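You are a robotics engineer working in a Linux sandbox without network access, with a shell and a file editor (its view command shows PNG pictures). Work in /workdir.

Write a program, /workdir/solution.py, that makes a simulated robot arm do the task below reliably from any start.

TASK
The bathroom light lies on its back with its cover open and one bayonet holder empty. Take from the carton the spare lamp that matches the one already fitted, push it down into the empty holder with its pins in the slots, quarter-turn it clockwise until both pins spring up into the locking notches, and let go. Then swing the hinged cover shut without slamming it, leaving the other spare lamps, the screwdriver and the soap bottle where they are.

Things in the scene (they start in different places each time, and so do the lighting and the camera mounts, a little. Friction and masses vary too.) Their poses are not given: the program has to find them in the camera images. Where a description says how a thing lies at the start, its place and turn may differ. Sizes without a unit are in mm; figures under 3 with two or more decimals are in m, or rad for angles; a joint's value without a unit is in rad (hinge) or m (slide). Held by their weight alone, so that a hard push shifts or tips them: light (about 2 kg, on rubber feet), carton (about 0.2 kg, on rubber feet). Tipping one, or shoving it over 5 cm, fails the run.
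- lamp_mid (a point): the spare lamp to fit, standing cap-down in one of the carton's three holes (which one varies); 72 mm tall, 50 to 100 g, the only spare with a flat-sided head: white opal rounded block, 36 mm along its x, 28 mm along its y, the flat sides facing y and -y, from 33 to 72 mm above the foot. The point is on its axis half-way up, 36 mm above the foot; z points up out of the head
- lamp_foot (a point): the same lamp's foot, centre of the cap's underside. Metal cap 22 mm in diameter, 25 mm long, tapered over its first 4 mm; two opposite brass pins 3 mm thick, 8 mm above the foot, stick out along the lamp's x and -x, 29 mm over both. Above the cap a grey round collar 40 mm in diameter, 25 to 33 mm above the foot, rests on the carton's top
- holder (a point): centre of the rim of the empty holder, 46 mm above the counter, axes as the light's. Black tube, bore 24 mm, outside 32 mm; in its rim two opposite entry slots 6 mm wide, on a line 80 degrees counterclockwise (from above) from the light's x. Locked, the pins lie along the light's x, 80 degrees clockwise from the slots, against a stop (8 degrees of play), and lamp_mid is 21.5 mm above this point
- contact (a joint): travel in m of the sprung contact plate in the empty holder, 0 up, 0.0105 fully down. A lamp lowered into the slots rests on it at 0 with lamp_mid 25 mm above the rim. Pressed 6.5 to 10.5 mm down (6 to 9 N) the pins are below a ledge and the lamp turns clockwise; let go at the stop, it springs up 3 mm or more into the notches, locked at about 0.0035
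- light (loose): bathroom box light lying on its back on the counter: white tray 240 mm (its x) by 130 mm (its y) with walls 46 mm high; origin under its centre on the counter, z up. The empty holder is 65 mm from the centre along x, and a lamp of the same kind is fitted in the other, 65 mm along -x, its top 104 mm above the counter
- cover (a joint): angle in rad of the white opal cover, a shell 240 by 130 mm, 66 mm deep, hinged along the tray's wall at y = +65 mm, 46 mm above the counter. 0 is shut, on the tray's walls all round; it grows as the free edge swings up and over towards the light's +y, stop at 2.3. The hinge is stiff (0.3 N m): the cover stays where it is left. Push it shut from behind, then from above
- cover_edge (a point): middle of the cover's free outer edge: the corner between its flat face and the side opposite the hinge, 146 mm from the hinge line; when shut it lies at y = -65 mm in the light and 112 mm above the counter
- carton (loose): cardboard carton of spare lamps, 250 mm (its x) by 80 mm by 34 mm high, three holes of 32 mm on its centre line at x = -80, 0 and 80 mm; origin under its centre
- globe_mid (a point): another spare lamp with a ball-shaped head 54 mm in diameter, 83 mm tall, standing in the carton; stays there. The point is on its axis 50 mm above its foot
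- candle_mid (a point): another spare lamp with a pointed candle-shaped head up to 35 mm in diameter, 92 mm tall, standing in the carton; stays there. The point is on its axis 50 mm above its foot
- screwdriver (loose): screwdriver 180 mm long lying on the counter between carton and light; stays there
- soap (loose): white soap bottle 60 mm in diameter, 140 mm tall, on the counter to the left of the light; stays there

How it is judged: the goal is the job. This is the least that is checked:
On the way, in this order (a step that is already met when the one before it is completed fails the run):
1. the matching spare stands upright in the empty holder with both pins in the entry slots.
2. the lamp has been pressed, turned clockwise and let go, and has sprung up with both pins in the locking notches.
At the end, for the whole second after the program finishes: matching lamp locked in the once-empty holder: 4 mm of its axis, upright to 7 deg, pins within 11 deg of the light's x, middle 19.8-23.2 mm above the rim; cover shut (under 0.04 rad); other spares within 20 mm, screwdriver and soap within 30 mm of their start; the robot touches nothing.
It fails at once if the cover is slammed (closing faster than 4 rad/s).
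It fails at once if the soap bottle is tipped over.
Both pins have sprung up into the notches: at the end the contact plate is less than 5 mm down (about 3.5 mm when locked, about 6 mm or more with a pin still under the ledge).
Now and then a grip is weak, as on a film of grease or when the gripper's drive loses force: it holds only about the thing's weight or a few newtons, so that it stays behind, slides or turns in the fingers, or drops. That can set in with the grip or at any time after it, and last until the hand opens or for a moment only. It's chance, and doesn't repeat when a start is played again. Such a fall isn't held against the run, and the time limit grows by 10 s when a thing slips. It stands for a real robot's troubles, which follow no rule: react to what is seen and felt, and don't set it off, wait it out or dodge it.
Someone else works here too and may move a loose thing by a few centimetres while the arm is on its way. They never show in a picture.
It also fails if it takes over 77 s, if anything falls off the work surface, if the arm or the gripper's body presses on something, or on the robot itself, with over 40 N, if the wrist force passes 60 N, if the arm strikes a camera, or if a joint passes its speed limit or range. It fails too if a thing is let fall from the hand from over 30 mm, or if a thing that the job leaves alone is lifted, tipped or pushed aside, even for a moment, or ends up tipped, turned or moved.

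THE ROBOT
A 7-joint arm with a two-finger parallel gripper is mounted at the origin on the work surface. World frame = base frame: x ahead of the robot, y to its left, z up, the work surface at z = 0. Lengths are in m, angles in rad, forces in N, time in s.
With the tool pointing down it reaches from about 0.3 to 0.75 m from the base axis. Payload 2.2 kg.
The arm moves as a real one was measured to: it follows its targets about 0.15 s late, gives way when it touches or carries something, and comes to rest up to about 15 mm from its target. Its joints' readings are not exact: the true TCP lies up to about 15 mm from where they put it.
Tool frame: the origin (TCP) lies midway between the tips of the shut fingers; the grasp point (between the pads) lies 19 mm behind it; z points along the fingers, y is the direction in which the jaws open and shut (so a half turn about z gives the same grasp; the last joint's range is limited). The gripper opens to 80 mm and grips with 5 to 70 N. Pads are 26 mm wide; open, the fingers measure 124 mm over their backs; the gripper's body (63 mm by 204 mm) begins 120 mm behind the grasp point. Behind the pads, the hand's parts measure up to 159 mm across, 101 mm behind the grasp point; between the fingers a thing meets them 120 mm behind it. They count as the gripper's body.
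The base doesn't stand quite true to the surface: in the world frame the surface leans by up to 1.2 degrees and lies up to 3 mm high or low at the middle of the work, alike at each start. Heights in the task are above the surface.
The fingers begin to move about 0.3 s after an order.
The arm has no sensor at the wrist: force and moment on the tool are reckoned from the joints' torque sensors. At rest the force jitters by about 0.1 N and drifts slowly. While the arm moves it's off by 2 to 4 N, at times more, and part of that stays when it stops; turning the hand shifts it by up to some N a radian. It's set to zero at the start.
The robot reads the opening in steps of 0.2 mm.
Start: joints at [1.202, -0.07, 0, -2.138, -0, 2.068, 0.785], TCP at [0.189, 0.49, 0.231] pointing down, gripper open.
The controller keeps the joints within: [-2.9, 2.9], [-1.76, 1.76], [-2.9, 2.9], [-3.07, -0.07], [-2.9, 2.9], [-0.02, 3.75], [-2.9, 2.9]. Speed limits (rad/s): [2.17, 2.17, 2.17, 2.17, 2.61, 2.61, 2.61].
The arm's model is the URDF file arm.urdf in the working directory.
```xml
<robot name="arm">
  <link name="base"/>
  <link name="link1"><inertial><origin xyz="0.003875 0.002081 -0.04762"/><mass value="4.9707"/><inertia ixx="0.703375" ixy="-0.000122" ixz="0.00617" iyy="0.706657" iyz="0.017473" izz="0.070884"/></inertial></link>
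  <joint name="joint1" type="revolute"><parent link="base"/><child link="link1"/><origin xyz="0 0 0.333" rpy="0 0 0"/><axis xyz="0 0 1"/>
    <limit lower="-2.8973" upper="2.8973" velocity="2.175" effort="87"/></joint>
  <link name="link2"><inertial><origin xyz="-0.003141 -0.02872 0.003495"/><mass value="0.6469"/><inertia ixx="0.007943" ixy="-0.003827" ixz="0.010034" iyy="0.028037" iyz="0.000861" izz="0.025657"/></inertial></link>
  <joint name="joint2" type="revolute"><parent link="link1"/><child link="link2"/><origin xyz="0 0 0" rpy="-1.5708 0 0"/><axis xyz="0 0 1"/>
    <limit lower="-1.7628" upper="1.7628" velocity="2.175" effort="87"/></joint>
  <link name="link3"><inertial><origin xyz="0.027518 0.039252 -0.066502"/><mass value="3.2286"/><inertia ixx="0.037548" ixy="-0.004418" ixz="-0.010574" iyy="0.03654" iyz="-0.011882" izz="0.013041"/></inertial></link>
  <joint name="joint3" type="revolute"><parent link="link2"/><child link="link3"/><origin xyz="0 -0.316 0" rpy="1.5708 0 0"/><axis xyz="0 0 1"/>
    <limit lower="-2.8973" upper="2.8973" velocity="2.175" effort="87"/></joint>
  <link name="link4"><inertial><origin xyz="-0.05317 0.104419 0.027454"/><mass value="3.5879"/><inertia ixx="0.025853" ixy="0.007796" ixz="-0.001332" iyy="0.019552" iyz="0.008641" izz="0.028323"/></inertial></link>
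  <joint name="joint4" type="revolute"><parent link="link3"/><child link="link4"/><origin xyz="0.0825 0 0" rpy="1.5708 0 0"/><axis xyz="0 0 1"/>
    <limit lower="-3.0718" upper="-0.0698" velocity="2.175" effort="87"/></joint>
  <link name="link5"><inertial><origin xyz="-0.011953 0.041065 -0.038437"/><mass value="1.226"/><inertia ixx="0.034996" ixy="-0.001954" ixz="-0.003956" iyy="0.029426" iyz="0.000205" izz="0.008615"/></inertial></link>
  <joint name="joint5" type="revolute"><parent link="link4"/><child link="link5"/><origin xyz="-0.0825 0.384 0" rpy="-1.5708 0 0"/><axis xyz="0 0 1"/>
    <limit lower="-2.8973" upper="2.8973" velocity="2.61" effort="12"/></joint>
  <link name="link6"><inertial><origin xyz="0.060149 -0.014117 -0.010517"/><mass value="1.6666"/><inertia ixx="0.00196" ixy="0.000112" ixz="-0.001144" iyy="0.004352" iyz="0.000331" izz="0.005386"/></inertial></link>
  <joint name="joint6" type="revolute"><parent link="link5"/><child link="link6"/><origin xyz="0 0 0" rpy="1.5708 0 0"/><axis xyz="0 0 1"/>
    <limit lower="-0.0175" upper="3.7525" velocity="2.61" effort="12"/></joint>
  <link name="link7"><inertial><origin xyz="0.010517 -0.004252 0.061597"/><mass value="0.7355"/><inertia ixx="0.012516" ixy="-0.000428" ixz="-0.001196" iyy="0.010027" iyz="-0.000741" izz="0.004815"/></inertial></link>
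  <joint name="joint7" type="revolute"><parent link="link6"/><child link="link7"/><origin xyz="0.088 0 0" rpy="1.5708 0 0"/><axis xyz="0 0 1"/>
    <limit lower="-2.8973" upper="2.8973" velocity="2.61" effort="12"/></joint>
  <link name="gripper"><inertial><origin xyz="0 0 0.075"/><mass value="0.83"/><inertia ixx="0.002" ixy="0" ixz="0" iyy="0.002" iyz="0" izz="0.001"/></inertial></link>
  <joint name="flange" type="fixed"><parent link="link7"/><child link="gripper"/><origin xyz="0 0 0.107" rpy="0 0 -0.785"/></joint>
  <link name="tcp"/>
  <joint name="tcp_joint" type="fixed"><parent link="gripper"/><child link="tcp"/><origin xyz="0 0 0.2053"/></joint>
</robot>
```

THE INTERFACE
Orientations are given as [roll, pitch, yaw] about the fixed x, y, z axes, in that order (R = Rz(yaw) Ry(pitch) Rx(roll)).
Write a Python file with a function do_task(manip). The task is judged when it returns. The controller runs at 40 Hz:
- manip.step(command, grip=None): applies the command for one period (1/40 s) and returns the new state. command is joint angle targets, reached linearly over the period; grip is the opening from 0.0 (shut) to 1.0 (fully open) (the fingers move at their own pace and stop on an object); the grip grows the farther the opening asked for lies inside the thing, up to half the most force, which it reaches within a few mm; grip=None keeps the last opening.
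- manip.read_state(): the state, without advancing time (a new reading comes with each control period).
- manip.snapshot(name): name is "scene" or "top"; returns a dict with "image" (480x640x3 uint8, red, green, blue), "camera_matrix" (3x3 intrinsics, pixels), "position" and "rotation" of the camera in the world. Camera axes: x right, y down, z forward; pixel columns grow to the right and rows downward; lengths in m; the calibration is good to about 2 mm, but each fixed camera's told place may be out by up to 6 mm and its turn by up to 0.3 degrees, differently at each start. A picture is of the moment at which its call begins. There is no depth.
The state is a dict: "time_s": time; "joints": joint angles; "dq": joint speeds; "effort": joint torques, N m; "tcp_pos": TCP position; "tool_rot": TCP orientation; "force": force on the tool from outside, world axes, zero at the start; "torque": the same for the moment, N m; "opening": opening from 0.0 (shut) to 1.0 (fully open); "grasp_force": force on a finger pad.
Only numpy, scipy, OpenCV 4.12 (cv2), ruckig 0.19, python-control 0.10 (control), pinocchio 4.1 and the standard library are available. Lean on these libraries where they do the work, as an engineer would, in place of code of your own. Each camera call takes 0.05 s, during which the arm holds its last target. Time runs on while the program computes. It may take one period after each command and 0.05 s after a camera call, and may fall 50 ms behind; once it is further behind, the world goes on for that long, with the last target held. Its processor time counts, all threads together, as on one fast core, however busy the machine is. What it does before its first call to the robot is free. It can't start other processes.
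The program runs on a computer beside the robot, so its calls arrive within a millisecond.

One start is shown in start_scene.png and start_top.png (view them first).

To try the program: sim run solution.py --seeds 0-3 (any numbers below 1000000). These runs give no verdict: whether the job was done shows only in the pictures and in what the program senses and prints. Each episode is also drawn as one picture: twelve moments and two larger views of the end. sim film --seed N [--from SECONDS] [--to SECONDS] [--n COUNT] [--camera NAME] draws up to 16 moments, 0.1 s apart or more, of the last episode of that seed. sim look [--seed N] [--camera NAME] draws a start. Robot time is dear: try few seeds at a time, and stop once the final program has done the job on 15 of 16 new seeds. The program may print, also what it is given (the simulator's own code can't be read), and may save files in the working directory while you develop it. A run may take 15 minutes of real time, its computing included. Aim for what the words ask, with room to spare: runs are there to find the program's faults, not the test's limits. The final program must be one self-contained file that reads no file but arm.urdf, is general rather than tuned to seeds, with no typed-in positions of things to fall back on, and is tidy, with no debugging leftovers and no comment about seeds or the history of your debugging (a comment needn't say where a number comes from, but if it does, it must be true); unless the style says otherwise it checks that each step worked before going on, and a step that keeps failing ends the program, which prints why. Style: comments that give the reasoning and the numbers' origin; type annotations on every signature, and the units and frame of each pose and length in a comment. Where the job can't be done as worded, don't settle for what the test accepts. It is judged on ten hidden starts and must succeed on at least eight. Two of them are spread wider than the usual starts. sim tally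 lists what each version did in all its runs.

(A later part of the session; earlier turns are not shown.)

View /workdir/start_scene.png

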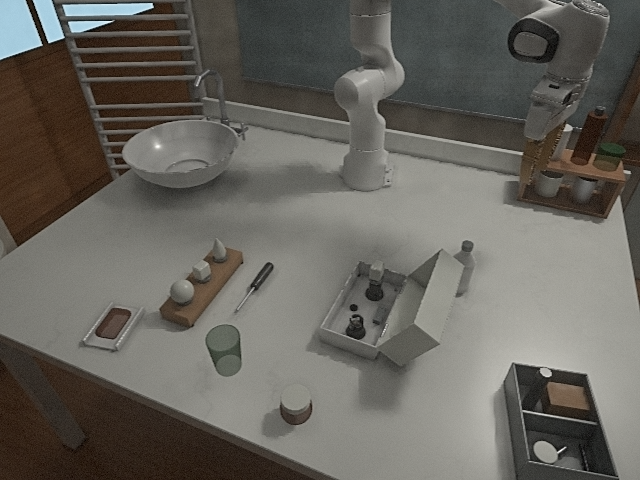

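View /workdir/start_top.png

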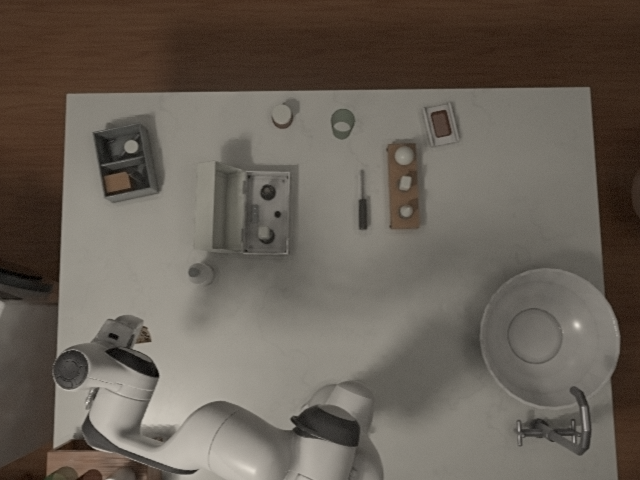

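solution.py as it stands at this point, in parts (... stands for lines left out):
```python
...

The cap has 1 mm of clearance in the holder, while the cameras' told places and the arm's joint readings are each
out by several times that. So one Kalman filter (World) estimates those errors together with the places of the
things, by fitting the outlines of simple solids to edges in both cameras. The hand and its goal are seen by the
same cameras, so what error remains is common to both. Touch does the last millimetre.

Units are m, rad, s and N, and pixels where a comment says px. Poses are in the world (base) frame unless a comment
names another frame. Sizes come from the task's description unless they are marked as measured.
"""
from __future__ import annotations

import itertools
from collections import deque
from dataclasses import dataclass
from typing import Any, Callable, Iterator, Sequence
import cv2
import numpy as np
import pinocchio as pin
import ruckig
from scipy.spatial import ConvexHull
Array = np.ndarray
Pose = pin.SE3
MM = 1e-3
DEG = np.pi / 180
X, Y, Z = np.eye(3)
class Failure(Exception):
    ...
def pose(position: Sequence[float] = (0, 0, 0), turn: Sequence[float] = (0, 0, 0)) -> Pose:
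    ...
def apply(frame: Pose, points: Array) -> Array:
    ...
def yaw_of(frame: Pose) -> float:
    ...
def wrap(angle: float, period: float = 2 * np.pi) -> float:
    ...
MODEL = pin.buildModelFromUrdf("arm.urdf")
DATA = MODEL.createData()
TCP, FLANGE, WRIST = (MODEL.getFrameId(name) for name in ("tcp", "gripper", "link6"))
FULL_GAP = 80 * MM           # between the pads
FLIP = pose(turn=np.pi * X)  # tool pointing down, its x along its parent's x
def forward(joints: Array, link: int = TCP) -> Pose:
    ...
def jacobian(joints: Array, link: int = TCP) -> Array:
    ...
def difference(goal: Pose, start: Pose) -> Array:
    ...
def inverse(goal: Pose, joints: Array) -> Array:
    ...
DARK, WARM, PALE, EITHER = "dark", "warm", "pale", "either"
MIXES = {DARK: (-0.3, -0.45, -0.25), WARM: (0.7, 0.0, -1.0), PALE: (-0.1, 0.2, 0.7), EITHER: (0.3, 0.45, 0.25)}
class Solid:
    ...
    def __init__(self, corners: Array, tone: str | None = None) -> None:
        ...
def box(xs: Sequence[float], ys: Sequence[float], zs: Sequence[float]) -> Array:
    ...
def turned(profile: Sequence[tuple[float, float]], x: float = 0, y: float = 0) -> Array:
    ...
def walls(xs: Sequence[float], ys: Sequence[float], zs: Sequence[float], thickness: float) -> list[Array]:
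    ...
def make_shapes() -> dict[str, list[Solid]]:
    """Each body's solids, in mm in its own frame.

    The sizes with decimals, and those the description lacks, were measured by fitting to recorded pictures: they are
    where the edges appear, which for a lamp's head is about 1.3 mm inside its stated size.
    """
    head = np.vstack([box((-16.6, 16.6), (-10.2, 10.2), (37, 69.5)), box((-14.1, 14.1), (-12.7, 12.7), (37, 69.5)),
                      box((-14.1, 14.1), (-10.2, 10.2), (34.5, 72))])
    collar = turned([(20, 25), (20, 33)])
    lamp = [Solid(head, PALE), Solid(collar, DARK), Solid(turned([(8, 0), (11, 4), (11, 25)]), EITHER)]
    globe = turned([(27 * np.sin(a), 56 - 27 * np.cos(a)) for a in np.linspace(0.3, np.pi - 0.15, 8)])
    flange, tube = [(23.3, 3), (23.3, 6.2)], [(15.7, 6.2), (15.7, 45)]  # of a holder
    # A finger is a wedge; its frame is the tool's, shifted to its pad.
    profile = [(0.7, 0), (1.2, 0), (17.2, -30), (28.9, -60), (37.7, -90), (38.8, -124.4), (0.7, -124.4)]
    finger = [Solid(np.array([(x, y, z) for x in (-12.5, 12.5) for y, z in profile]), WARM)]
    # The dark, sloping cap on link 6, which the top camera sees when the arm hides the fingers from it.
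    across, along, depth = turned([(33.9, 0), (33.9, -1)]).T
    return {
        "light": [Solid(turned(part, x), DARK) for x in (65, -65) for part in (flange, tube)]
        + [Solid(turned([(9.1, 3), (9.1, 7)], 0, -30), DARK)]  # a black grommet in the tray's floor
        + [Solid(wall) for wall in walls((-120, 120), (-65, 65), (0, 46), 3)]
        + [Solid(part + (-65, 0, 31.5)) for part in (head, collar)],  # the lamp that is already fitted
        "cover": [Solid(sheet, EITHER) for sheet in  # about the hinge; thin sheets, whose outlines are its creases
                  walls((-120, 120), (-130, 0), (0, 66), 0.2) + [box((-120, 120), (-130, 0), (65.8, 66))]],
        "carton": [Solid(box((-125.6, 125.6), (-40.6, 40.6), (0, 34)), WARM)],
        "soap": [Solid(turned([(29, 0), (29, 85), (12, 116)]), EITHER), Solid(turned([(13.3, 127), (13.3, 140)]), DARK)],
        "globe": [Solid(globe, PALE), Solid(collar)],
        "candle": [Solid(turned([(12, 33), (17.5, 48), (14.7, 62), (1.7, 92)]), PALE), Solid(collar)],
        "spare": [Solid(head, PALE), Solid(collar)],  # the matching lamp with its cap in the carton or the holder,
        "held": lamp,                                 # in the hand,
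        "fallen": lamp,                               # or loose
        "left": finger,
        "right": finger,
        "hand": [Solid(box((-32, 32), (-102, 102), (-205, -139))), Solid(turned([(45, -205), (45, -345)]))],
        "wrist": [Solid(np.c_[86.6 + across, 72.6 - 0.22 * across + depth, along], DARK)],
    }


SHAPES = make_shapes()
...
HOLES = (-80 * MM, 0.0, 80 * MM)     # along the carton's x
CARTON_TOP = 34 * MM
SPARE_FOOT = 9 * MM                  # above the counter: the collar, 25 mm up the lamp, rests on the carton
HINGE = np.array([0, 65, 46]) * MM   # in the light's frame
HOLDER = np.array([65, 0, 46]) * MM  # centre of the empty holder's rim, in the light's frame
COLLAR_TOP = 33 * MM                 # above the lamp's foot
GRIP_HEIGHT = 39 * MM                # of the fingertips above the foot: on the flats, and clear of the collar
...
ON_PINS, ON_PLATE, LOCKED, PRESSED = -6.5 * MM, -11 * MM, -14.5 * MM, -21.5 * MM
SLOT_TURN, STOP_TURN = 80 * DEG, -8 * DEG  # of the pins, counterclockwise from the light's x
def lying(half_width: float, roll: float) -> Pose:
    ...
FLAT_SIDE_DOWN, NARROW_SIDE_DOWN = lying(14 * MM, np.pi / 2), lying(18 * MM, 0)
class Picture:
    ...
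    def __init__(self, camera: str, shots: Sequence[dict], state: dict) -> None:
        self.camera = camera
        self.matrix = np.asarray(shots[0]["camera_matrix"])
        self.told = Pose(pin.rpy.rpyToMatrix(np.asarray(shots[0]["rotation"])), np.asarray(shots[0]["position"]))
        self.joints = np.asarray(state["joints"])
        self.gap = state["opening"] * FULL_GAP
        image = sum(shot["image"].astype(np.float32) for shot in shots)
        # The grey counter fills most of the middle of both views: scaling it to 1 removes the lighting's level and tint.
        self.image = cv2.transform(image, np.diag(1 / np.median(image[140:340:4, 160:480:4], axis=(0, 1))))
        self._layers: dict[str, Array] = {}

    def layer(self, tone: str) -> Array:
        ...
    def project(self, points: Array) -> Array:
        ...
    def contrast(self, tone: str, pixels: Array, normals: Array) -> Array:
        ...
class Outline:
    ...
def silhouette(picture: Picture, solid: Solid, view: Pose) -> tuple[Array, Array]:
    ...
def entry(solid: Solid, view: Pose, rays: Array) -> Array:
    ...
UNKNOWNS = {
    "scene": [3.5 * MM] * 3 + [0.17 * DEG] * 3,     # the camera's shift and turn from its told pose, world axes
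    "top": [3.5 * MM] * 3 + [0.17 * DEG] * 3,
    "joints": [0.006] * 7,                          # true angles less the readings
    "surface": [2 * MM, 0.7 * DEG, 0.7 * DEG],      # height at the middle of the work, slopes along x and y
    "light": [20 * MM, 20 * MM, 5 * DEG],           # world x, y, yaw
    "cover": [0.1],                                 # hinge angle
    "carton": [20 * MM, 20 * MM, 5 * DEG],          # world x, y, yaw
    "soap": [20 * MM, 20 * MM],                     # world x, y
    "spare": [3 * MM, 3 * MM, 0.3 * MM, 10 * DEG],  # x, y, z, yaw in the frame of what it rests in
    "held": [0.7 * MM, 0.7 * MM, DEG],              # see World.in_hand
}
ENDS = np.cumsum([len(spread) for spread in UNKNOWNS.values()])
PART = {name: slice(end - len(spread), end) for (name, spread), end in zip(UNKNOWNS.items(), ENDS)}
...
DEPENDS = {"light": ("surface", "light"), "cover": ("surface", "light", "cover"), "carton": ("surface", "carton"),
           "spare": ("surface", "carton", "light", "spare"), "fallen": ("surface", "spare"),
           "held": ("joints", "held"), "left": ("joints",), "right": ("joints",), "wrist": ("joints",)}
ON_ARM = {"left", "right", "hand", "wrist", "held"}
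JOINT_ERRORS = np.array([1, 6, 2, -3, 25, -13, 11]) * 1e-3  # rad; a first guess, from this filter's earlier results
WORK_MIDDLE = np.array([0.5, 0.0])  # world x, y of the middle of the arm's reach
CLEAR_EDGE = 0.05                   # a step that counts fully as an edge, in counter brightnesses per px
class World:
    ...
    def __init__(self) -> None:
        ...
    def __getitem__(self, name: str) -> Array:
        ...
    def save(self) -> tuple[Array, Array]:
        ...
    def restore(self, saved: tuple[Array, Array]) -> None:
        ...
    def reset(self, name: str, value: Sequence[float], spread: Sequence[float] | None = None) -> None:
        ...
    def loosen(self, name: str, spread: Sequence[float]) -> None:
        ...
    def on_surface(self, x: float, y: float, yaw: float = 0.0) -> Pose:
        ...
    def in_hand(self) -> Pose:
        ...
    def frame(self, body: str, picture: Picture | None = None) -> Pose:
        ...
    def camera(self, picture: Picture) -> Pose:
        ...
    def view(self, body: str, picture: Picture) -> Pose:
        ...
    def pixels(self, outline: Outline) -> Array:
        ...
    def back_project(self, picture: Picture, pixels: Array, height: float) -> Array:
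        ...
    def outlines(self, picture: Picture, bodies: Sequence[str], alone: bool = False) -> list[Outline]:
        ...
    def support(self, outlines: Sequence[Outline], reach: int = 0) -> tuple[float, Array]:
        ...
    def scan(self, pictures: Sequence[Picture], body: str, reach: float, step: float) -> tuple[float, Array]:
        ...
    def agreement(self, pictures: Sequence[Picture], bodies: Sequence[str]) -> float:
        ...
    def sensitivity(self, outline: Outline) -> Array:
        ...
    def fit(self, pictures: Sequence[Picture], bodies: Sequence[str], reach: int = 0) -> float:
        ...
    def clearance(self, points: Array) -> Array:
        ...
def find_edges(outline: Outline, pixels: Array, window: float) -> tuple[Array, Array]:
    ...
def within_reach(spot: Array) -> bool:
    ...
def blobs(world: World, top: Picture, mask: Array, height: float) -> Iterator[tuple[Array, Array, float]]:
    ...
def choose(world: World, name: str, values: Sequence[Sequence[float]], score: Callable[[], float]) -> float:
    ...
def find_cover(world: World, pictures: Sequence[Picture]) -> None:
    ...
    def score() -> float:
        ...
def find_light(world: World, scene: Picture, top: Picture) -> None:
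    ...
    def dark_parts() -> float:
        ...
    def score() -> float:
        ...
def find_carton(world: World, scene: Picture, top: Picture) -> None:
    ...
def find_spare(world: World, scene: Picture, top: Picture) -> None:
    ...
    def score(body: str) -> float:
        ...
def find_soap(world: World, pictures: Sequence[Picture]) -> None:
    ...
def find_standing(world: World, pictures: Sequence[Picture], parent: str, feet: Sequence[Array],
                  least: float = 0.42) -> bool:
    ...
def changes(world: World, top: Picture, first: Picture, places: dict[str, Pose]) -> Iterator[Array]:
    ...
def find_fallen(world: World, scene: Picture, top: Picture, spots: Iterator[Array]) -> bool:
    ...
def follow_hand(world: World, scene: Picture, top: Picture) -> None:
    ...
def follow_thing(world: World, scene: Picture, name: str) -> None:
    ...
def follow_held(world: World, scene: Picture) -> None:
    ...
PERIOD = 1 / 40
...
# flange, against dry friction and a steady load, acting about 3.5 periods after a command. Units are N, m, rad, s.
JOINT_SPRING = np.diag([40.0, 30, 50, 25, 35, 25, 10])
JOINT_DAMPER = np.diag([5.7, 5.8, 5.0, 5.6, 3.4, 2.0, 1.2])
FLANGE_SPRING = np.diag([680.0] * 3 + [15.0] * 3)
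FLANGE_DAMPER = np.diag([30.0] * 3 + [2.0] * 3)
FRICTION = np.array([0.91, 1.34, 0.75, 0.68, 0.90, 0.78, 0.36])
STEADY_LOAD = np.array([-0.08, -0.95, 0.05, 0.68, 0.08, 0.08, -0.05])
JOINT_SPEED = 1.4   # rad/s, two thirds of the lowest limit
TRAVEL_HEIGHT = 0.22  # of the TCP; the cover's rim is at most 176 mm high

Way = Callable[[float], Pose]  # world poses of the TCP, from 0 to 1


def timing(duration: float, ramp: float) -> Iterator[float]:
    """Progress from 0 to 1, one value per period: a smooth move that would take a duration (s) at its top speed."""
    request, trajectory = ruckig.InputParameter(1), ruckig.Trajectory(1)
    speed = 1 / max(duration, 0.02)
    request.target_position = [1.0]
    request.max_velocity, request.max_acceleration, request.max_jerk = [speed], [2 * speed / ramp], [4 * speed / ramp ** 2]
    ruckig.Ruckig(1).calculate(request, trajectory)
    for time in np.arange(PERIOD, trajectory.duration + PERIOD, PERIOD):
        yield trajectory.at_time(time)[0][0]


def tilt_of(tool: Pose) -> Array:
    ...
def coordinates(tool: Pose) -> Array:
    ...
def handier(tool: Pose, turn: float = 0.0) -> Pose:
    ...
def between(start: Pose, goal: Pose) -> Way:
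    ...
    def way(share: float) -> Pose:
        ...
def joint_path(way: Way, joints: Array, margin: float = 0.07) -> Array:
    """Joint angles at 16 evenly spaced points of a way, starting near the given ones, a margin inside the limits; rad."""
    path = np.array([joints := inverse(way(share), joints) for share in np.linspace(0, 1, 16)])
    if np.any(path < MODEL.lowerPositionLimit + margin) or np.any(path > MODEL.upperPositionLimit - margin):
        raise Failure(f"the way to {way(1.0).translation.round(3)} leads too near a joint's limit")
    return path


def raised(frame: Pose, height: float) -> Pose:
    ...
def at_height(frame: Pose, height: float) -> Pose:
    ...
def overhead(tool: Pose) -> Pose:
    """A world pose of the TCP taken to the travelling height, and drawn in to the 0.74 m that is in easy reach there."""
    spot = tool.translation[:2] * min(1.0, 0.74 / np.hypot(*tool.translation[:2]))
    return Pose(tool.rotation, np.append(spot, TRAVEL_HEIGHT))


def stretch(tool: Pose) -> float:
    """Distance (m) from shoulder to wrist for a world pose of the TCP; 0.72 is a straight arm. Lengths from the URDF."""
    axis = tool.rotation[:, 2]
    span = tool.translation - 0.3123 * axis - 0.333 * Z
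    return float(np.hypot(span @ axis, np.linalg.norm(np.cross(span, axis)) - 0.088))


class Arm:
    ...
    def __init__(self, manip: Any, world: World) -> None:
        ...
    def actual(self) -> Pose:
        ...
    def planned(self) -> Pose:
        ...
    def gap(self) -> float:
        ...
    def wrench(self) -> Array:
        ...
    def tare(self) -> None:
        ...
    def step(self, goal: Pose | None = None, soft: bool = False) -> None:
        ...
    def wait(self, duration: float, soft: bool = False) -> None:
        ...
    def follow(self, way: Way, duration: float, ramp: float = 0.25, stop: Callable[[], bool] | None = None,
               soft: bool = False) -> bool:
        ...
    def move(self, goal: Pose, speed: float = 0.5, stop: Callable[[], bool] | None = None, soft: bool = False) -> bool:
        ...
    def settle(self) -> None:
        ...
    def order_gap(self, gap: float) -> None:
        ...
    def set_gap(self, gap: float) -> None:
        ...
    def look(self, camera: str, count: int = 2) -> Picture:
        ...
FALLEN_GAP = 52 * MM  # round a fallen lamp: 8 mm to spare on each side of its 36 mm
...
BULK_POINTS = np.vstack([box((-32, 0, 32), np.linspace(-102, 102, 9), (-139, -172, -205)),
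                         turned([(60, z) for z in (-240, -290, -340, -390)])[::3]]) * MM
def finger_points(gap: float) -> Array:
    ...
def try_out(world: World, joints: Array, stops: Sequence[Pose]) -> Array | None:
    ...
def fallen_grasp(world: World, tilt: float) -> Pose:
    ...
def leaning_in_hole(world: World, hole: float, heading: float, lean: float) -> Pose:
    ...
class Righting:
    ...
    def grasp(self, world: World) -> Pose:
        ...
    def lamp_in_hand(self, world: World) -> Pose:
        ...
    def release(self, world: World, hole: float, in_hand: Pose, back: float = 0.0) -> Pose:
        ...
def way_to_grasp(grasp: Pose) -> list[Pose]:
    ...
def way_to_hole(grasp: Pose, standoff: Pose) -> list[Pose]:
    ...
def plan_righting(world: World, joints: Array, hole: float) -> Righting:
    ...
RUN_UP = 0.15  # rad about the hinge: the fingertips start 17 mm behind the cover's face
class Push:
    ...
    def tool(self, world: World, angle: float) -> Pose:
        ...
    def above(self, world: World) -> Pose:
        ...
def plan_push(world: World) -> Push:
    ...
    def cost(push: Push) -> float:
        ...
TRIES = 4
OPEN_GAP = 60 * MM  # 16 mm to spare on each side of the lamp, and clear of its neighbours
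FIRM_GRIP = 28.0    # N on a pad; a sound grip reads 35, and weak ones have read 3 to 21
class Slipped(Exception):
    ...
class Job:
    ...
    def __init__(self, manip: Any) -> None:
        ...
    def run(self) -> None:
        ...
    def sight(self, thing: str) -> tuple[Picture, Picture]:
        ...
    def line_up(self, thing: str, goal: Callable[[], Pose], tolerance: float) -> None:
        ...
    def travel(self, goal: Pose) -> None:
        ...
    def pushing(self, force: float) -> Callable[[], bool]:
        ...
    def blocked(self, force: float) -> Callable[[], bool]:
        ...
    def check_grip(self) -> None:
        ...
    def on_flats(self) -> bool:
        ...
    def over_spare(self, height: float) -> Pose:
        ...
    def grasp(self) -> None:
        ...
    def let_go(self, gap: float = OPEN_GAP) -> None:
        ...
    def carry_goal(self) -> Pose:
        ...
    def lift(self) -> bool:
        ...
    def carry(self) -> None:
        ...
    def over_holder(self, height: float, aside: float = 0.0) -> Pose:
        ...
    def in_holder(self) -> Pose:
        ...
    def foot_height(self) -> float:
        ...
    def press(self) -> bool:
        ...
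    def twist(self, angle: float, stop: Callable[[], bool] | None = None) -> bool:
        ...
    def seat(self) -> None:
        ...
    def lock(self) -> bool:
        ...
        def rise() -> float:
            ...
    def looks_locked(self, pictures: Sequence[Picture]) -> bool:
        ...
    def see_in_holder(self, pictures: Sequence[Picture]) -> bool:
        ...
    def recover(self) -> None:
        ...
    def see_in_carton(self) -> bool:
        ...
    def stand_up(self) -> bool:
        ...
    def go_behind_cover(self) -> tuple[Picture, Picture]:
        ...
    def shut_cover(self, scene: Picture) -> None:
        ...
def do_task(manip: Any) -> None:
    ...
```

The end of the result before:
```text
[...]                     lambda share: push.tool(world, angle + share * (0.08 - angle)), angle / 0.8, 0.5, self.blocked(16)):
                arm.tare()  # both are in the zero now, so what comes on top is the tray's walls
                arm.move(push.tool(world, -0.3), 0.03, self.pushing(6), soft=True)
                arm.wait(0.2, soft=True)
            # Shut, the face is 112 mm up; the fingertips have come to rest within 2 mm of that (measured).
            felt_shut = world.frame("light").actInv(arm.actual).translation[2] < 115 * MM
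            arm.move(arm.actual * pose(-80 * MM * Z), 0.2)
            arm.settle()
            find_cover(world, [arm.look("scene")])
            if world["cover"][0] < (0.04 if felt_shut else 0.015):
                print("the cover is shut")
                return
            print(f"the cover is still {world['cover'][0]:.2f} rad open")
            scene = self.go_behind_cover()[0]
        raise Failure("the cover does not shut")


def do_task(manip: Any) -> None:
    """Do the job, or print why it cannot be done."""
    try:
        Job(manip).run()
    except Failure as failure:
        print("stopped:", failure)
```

```bash
cd /workdir && sed -n 95,290p src/c_vision.py; awk 'length>120{print FILENAME": "FNR": "length}' src/*.py
```

```text
           "held": ("joints", "held"), "left": ("joints",), "right": ("joints",), "wrist": ("joints",)}
ON_ARM = {"left", "right", "hand", "wrist", "held"}

JOINT_ERRORS = np.array([1, 6, 2, -3, 25, -13, 11]) * 1e-3  # rad; a first guess, from this filter's earlier results
WORK_MIDDLE = np.array([0.5, 0.0])  # world x, y of the middle of the arm's reach
CLEAR_EDGE = 0.05                   # a step that counts fully as an edge, in counter brightnesses per px


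class World:
    """The estimate of where everything is, and of the cameras' and joints' errors."""

    def __init__(self) -> None:
        self.mean = np.zeros(ENDS[-1])
        self.covariance = np.diag(np.concatenate(list(UNKNOWNS.values())) ** 2)
        self["joints"][:] = JOINT_ERRORS
        self.bodies = ON_ARM - {"held"}    # those whose place is known
        self.holes: dict[str, float] = {}  # x (m) in the carton's frame of the two other spares
        self.spare_in = "carton"           # or "light"
        self.posture = pose()              # of a fallen lamp: its foot's pose from its x, y, z and yaw

    def __getitem__(self, name: str) -> Array:
        return self.mean[PART[name]]

    def save(self) -> tuple[Array, Array]:
        """A copy of the estimate, to go back to."""
        return self.mean.copy(), self.covariance.copy()

    def restore(self, saved: tuple[Array, Array]) -> None:
        """Go back to a saved estimate."""
        self.mean[:], self.covariance[:] = saved

    def reset(self, name: str, value: Sequence[float], spread: Sequence[float] | None = None) -> None:
        """Start one part of the estimate afresh."""
        part = PART[name]
        self.mean[part] = value
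        self.covariance[part] = self.covariance[:, part] = 0
        self.covariance[part, part] = np.diag(np.square(UNKNOWNS[name] if spread is None else spread))

    def loosen(self, name: str, spread: Sequence[float]) -> None:
        """Allow for a change of this size since the last picture."""
        self.covariance[PART[name], PART[name]] += np.diag(np.square(spread))

    def on_surface(self, x: float, y: float, yaw: float = 0.0) -> Pose:
        """World pose of a thing that stands on the counter."""
        height, along_x, along_y = self["surface"]
        z = height + along_x * (x - WORK_MIDDLE[0]) + along_y * (y - WORK_MIDDLE[1])
        return pose((x, y, z), (along_y, -along_x, 0)) * pose(turn=yaw * Z)

    def in_hand(self) -> Pose:
        """The held lamp's foot in the tool's frame. The jaws fix all but a slide along x and z and a swing about y."""
        x, z, swing = self["held"]
        return pose((x, 0, z), swing * Y) * FLIP

    def frame(self, body: str, picture: Picture | None = None) -> Pose:
        """World pose of a body; for those on the arm, at the moment of a picture."""
        if body in ("light", "carton", "soap"):
            return self.on_surface(*self[body])
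        if body == "cover":
            return self.frame("light") * pose(HINGE, -self["cover"][0] * X)
        if body == "spare":
            return self.frame(self.spare_in) * pose(self["spare"][:3], self["spare"][3] * Z)
        if body == "fallen":
            x, y, z, yaw = self["spare"]
            return self.on_surface(x, y, yaw) * pose(z * Z) * self.posture
        if body in self.holes:
            return self.frame("carton") * pose((self.holes[body], 0, SPARE_FOOT))
        link = forward(picture.joints + self["joints"], WRIST if body == "wrist" else TCP)
        if body == "held":
            return link * self.in_hand()
        if body in ("left", "right"):
            return link * pose(turn=np.pi * (body == "right") * Z) * pose(picture.gap / 2 * Y)
        return link

    def camera(self, picture: Picture) -> Pose:
        """Corrected world pose of a picture's camera."""
        error = self[picture.camera]
        return Pose(pin.exp3(error[3:]) @ picture.told.rotation, picture.told.translation + error[:3])

    def view(self, body: str, picture: Picture) -> Pose:
        """A body's pose in the camera's frame."""
        return self.camera(picture).actInv(self.frame(body, picture))

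    def pixels(self, outline: Outline) -> Array:
        """Where the estimate puts an outline (px)."""
        return outline.picture.project(apply(self.view(outline.body, outline.picture), outline.points))

    def back_project(self, picture: Picture, pixels: Array, height: float) -> Array:
        """World x, y of pixels that show points at a height (m)."""
        camera = self.camera(picture)
        rays = np.c_[pixels, np.ones(len(pixels))] @ np.linalg.inv(picture.matrix).T @ camera.rotation.T
        return (camera.translation + rays * (height - camera.translation[2]) / rays[:, 2:])[:, :2]

    def outlines(self, picture: Picture, bodies: Sequence[str], alone: bool = False) -> list[Outline]:
        """The bodies' outlines, less what is hidden or lies against a solid of the same tone.

        With alone, the other bodies are ignored.
        """
        views = {body: self.view(body, picture) for body in (bodies if alone else self.bodies.union(bodies))}
        found = []
        for body in bodies:
            for tone in sorted({solid.tone for solid in SHAPES[body] if solid.tone}):
                parts = [silhouette(picture, solid, views[body]) for solid in SHAPES[body] if solid.tone == tone]
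                points, normals = (np.vstack(column) for column in zip(*parts))
                rays = apply(views[body], points)
                rays[:, :2] += 1.5 * normals * rays[:, 2:] / picture.matrix[0, 0]  # just outside: 1.5 px
                distance = np.linalg.norm(rays, axis=1)
                rays /= distance[:, None]
                pixels = picture.project(rays)
                seen = np.all((pixels > 4) & (pixels < (635, 475)), axis=1)
                for other, view in views.items():
                    for solid in SHAPES[other]:
                        merges = solid.tone == tone and tone in (DARK, WARM)
                        seen &= entry(solid, view, rays) >= (np.inf if merges else distance - 2 * MM)
                if seen.sum() >= 6:
                    found.append(Outline(picture, body, tone, points[seen], normals[seen]))
        return found

    def support(self, outlines: Sequence[Outline], reach: int = 0) -> tuple[float, Array]:
        """The share (0 to 1) of the outlines that lies on edges, at the best shift (px) of up to reach px."""
        shifts = np.mgrid[-reach:reach + 1, -reach:reach + 1].reshape(2, -1).T.astype(np.float32)
        total, count = np.zeros(len(shifts)), 1e-9
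        for outline in outlines:
            # White edges are many, but easily mistaken for shadows: in a wide search every fourth will do.
            some = slice(None, None, 4 if outline.tone == EITHER and reach > 3 else 1)
            pixels = self.pixels(outline)[some, None].astype(np.float32) + shifts
            rise = outline.picture.contrast(outline.tone, pixels, outline.normals[some].astype(np.float32))
            total += np.tanh(rise / (1.5 * CLEAR_EDGE)).sum(axis=0)
            count += len(rise)
        return float(total.max() / count), shifts[total.argmax()]

    def scan(self, pictures: Sequence[Picture], body: str, reach: float, step: float) -> tuple[float, Array]:
        """Slide a body over the counter by up to a reach (m): the best share of it on edges, and that x, y shift."""
        steps = np.arange(-reach, reach + step / 2, step)
        shifts = box(steps, steps, [0])
        slides, scores = shifts @ self.frame(body).rotation, []
        for picture in pictures:
            for outline in self.outlines(picture, [body], alone=True):
                points = apply(self.view(body, picture), (outline.points[:, None] + slides).reshape(-1, 3))
                pixels = picture.project(points).reshape(-1, len(shifts), 2)
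                scores.append(np.tanh(picture.contrast(outline.tone, pixels, outline.normals) / CLEAR_EDGE).mean(axis=0))
        total = np.mean(scores, axis=0) if scores else np.zeros(1)
        return float(total.max()), shifts[total.argmax(), :2]

    def agreement(self, pictures: Sequence[Picture], bodies: Sequence[str]) -> float:
        """The share (0 to 1) of the bodies' outlines with an edge within about half a px: a test for after a fit."""
        shares = [np.zeros(1)]
        for picture in pictures:
            for outline in self.outlines(picture, bodies):
                offsets, strengths = find_edges(outline, self.pixels(outline), 1.5)
                shares.append(strengths * np.exp(-(offsets / 0.7) ** 2))
        return float(np.concatenate(shares).mean())

    def sensitivity(self, outline: Outline) -> Array:
        """How far each point of an outline moves along its normal (px) per unit of each unknown."""
        rows, before = np.zeros((len(outline.points), len(self.mean))), self.pixels(outline)
        for name in (outline.picture.camera, *DEPENDS[outline.body]):
            for i in range(PART[name].start, PART[name].stop):
                self.mean[i] += 1e-5
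                rows[:, i] = np.sum((self.pixels(outline) - before) * outline.normals, axis=1) / 1e-5
                self.mean[i] -= 1e-5
        return rows

    def fit(self, pictures: Sequence[Picture], bodies: Sequence[str], reach: int = 0) -> float:
        """Update the estimate from the bodies' edges (an iterated Kalman step) and return their support.

        With reach > 0 the outlines in each picture are first shifted as a whole by up to that many px.
        """
        prior, information = self.mean.copy(), np.linalg.inv(self.covariance)
        for turn, window in enumerate((3.0, 2.0, 2.0, 1.5, 1.5)):  # px searched to each side of an outline
            if turn in (0, 2):  # what is visible, and the sensitivities, change little after the first steps
                groups = [self.outlines(picture, bodies) for picture in pictures]
                outlines = [outline for group in groups for outline in group]
                rows = [self.sensitivity(outline) for outline in outlines]
            shifts = []
            for group in groups:
                shifts += [self.support(group, reach)[1] if turn == 0 and reach else np.zeros(2)] * len(group)
            normal, pull = information.copy(), information @ (prior - self.mean)
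            for outline, row, shift in zip(outlines, rows, shifts):
                pixels = self.pixels(outline)
                offsets, strengths = find_edges(outline, pixels + shift, window)
                noise = 1.2 if outline.tone == EITHER else 0.5  # px
                weights = strengths / (1 + (offsets / (0.4 * window)) ** 2) / noise ** 2
                # A model's faults are shared by all its points, so they don't average out: give each outline its
                # own small shift (0.15 px) and distortion (0.7 %), and eliminate these.
                spread = np.c_[np.full(len(pixels), 0.15), 0.007 * (pixels - pixels.mean(axis=0))]
                faults = (outline.normals[:, :, None] * spread[:, None]).reshape(len(pixels), 6)
                weighted = weights[:, None] * row
                weighted -= weights[:, None] * faults @ np.linalg.solve(
                    np.eye(6) + faults.T @ (weights[:, None] * faults), faults.T @ weighted)
                normal += row.T @ weighted
                pull += weighted.T @ (offsets + outline.normals @ shift)
            self.mean += np.linalg.solve(normal, pull)
        self.covariance = np.linalg.inv((normal + normal.T) / 2)
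        return self.support([outline for outline in outlines if outline.tone != EITHER] or outlines)[0]

    def clearance(self, points: Array) -> Array:
src/b_shapes.py: 64: 121
src/c_vision.py: 13: 121
src/c_vision.py: 234: 121
src/d_arm.py: 23: 123
src/d_arm.py: 60: 122
src/d_arm.py: 78: 121
src/d_arm.py: 84: 121
```

```bash
cd /workdir && python3 - <<'EOF'
def sub(path, old, new):
    s = open(path).read()
    assert s.count(old) == 1, (path, old, s.count(old))
    open(path, "w").write(s.replace(old, new))

sub("src/a_head.py", """names another frame. Sizes come from the task's description unless they are marked as measured.
""", """names another frame. The things' sizes come from the task's description or, where so marked, from measurement.
Speeds, margins and thresholds are design choices.
""")
sub("src/b_shapes.py", """        "soap": [Solid(turned([(29, 0), (29, 85), (12, 116)]), EITHER), Solid(turned([(13.3, 127), (13.3, 140)]), DARK)],
""", """        "soap": [Solid(turned([(29, 0), (29, 85), (12, 116)]), EITHER),
                 Solid(turned([(13.3, 127), (13.3, 140)]), DARK)],
""")
sub("src/c_vision.py", """        # The grey counter fills most of the middle of both views: scaling it to 1 removes the lighting's level and tint.
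""", """        # The grey counter fills most of the middle of both views: scaling it to 1 removes the light's level and tint.
""".replace("the light's level and tint", "brightness and tint"))
sub("src/c_vision.py", """                scores.append(np.tanh(picture.contrast(outline.tone, pixels, outline.normals) / CLEAR_EDGE).mean(axis=0))
""", """                rise = picture.contrast(outline.tone, pixels, outline.normals)
                scores.append(np.tanh(rise / CLEAR_EDGE).mean(axis=0))
""")
sub("src/c_vision.py", """    def __getitem__(self, name: str) -> Array:
""", """    def __getitem__(self, name: str) -> Array:
        \"\"\"One part of the estimate, as a view that can be written to; units and frames as in UNKNOWNS.\"\"\"
""")
sub("src/d_arm.py", """    request.max_velocity, request.max_acceleration, request.max_jerk = [speed], [2 * speed / ramp], [4 * speed / ramp ** 2]
""", """    request.max_velocity = [speed]
    request.max_acceleration = [2 * speed / ramp]
    request.max_jerk = [4 * speed / ramp ** 2]
""")
sub("src/d_arm.py", '''    """Progress from 0 to 1, one value per period: a smooth move that would take a duration (s) at its top speed."""
''', '''    """Progress from 0 to 1, one value per period: a smooth move that would take a duration (s) at its top speed,
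    and takes a ramp (s) to reach that speed."""
''')
sub("src/d_arm.py", '''    """Joint angles at 16 evenly spaced points of a way, starting near the given ones, a margin inside the limits; rad."""
''', '''    """Joint angles at 16 evenly spaced points of a way, from near the given ones, a margin inside the limits; rad."""
''')
sub("src/d_arm.py", '''    """A world pose of the TCP taken to the travelling height, and drawn in to the 0.74 m that is in easy reach there."""
''', '''    """A world pose of the TCP taken to the travelling height, and drawn in to the 0.74 m in easy reach there."""
''')
sub("src/d_arm.py", '''    """Distance (m) from shoulder to wrist for a world pose of the TCP; 0.72 is a straight arm. Lengths from the URDF."""
''', '''    """Distance (m) from shoulder to wrist for a world pose of the TCP; 0.72 is a straight arm. Sizes from the URDF."""
''')
sub("src/d_arm.py", """JOINT_SPEED = 1.4   # rad/s, two thirds of the lowest limit
TRAVEL_HEIGHT = 0.22  # of the TCP; the cover's rim is at most 176 mm high
""", """JOINT_SPEED = 1.4     # rad/s, two thirds of the lowest limit
TRAVEL_HEIGHT = 0.22  # m, world z of the TCP; the cover's rim is at most 176 mm high
""")
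EOF
cat src/*.py > solution.py; awk 'length>120{print FNR": "length}' solution.py; grep -n -i "dbg\|seed\|pickle\|open(" solution.py; python3 -m pyflakes solution.py 2>&1 | head; python3 -c "
import ast
t=ast.parse(open('solution.py').read())
for n in ast.walk(t):
    if isinstance(n,ast.FunctionDef):
        if n.returns is None or any(a.annotation is None and a.arg!='self' for a in n.args.args): print('unannotated',n.name)
"; wc -l solution.py; md5sum solution.py
```

```text
1471 solution.py
c1498d9352b39210d84503e3fa532bac  solution.py
```

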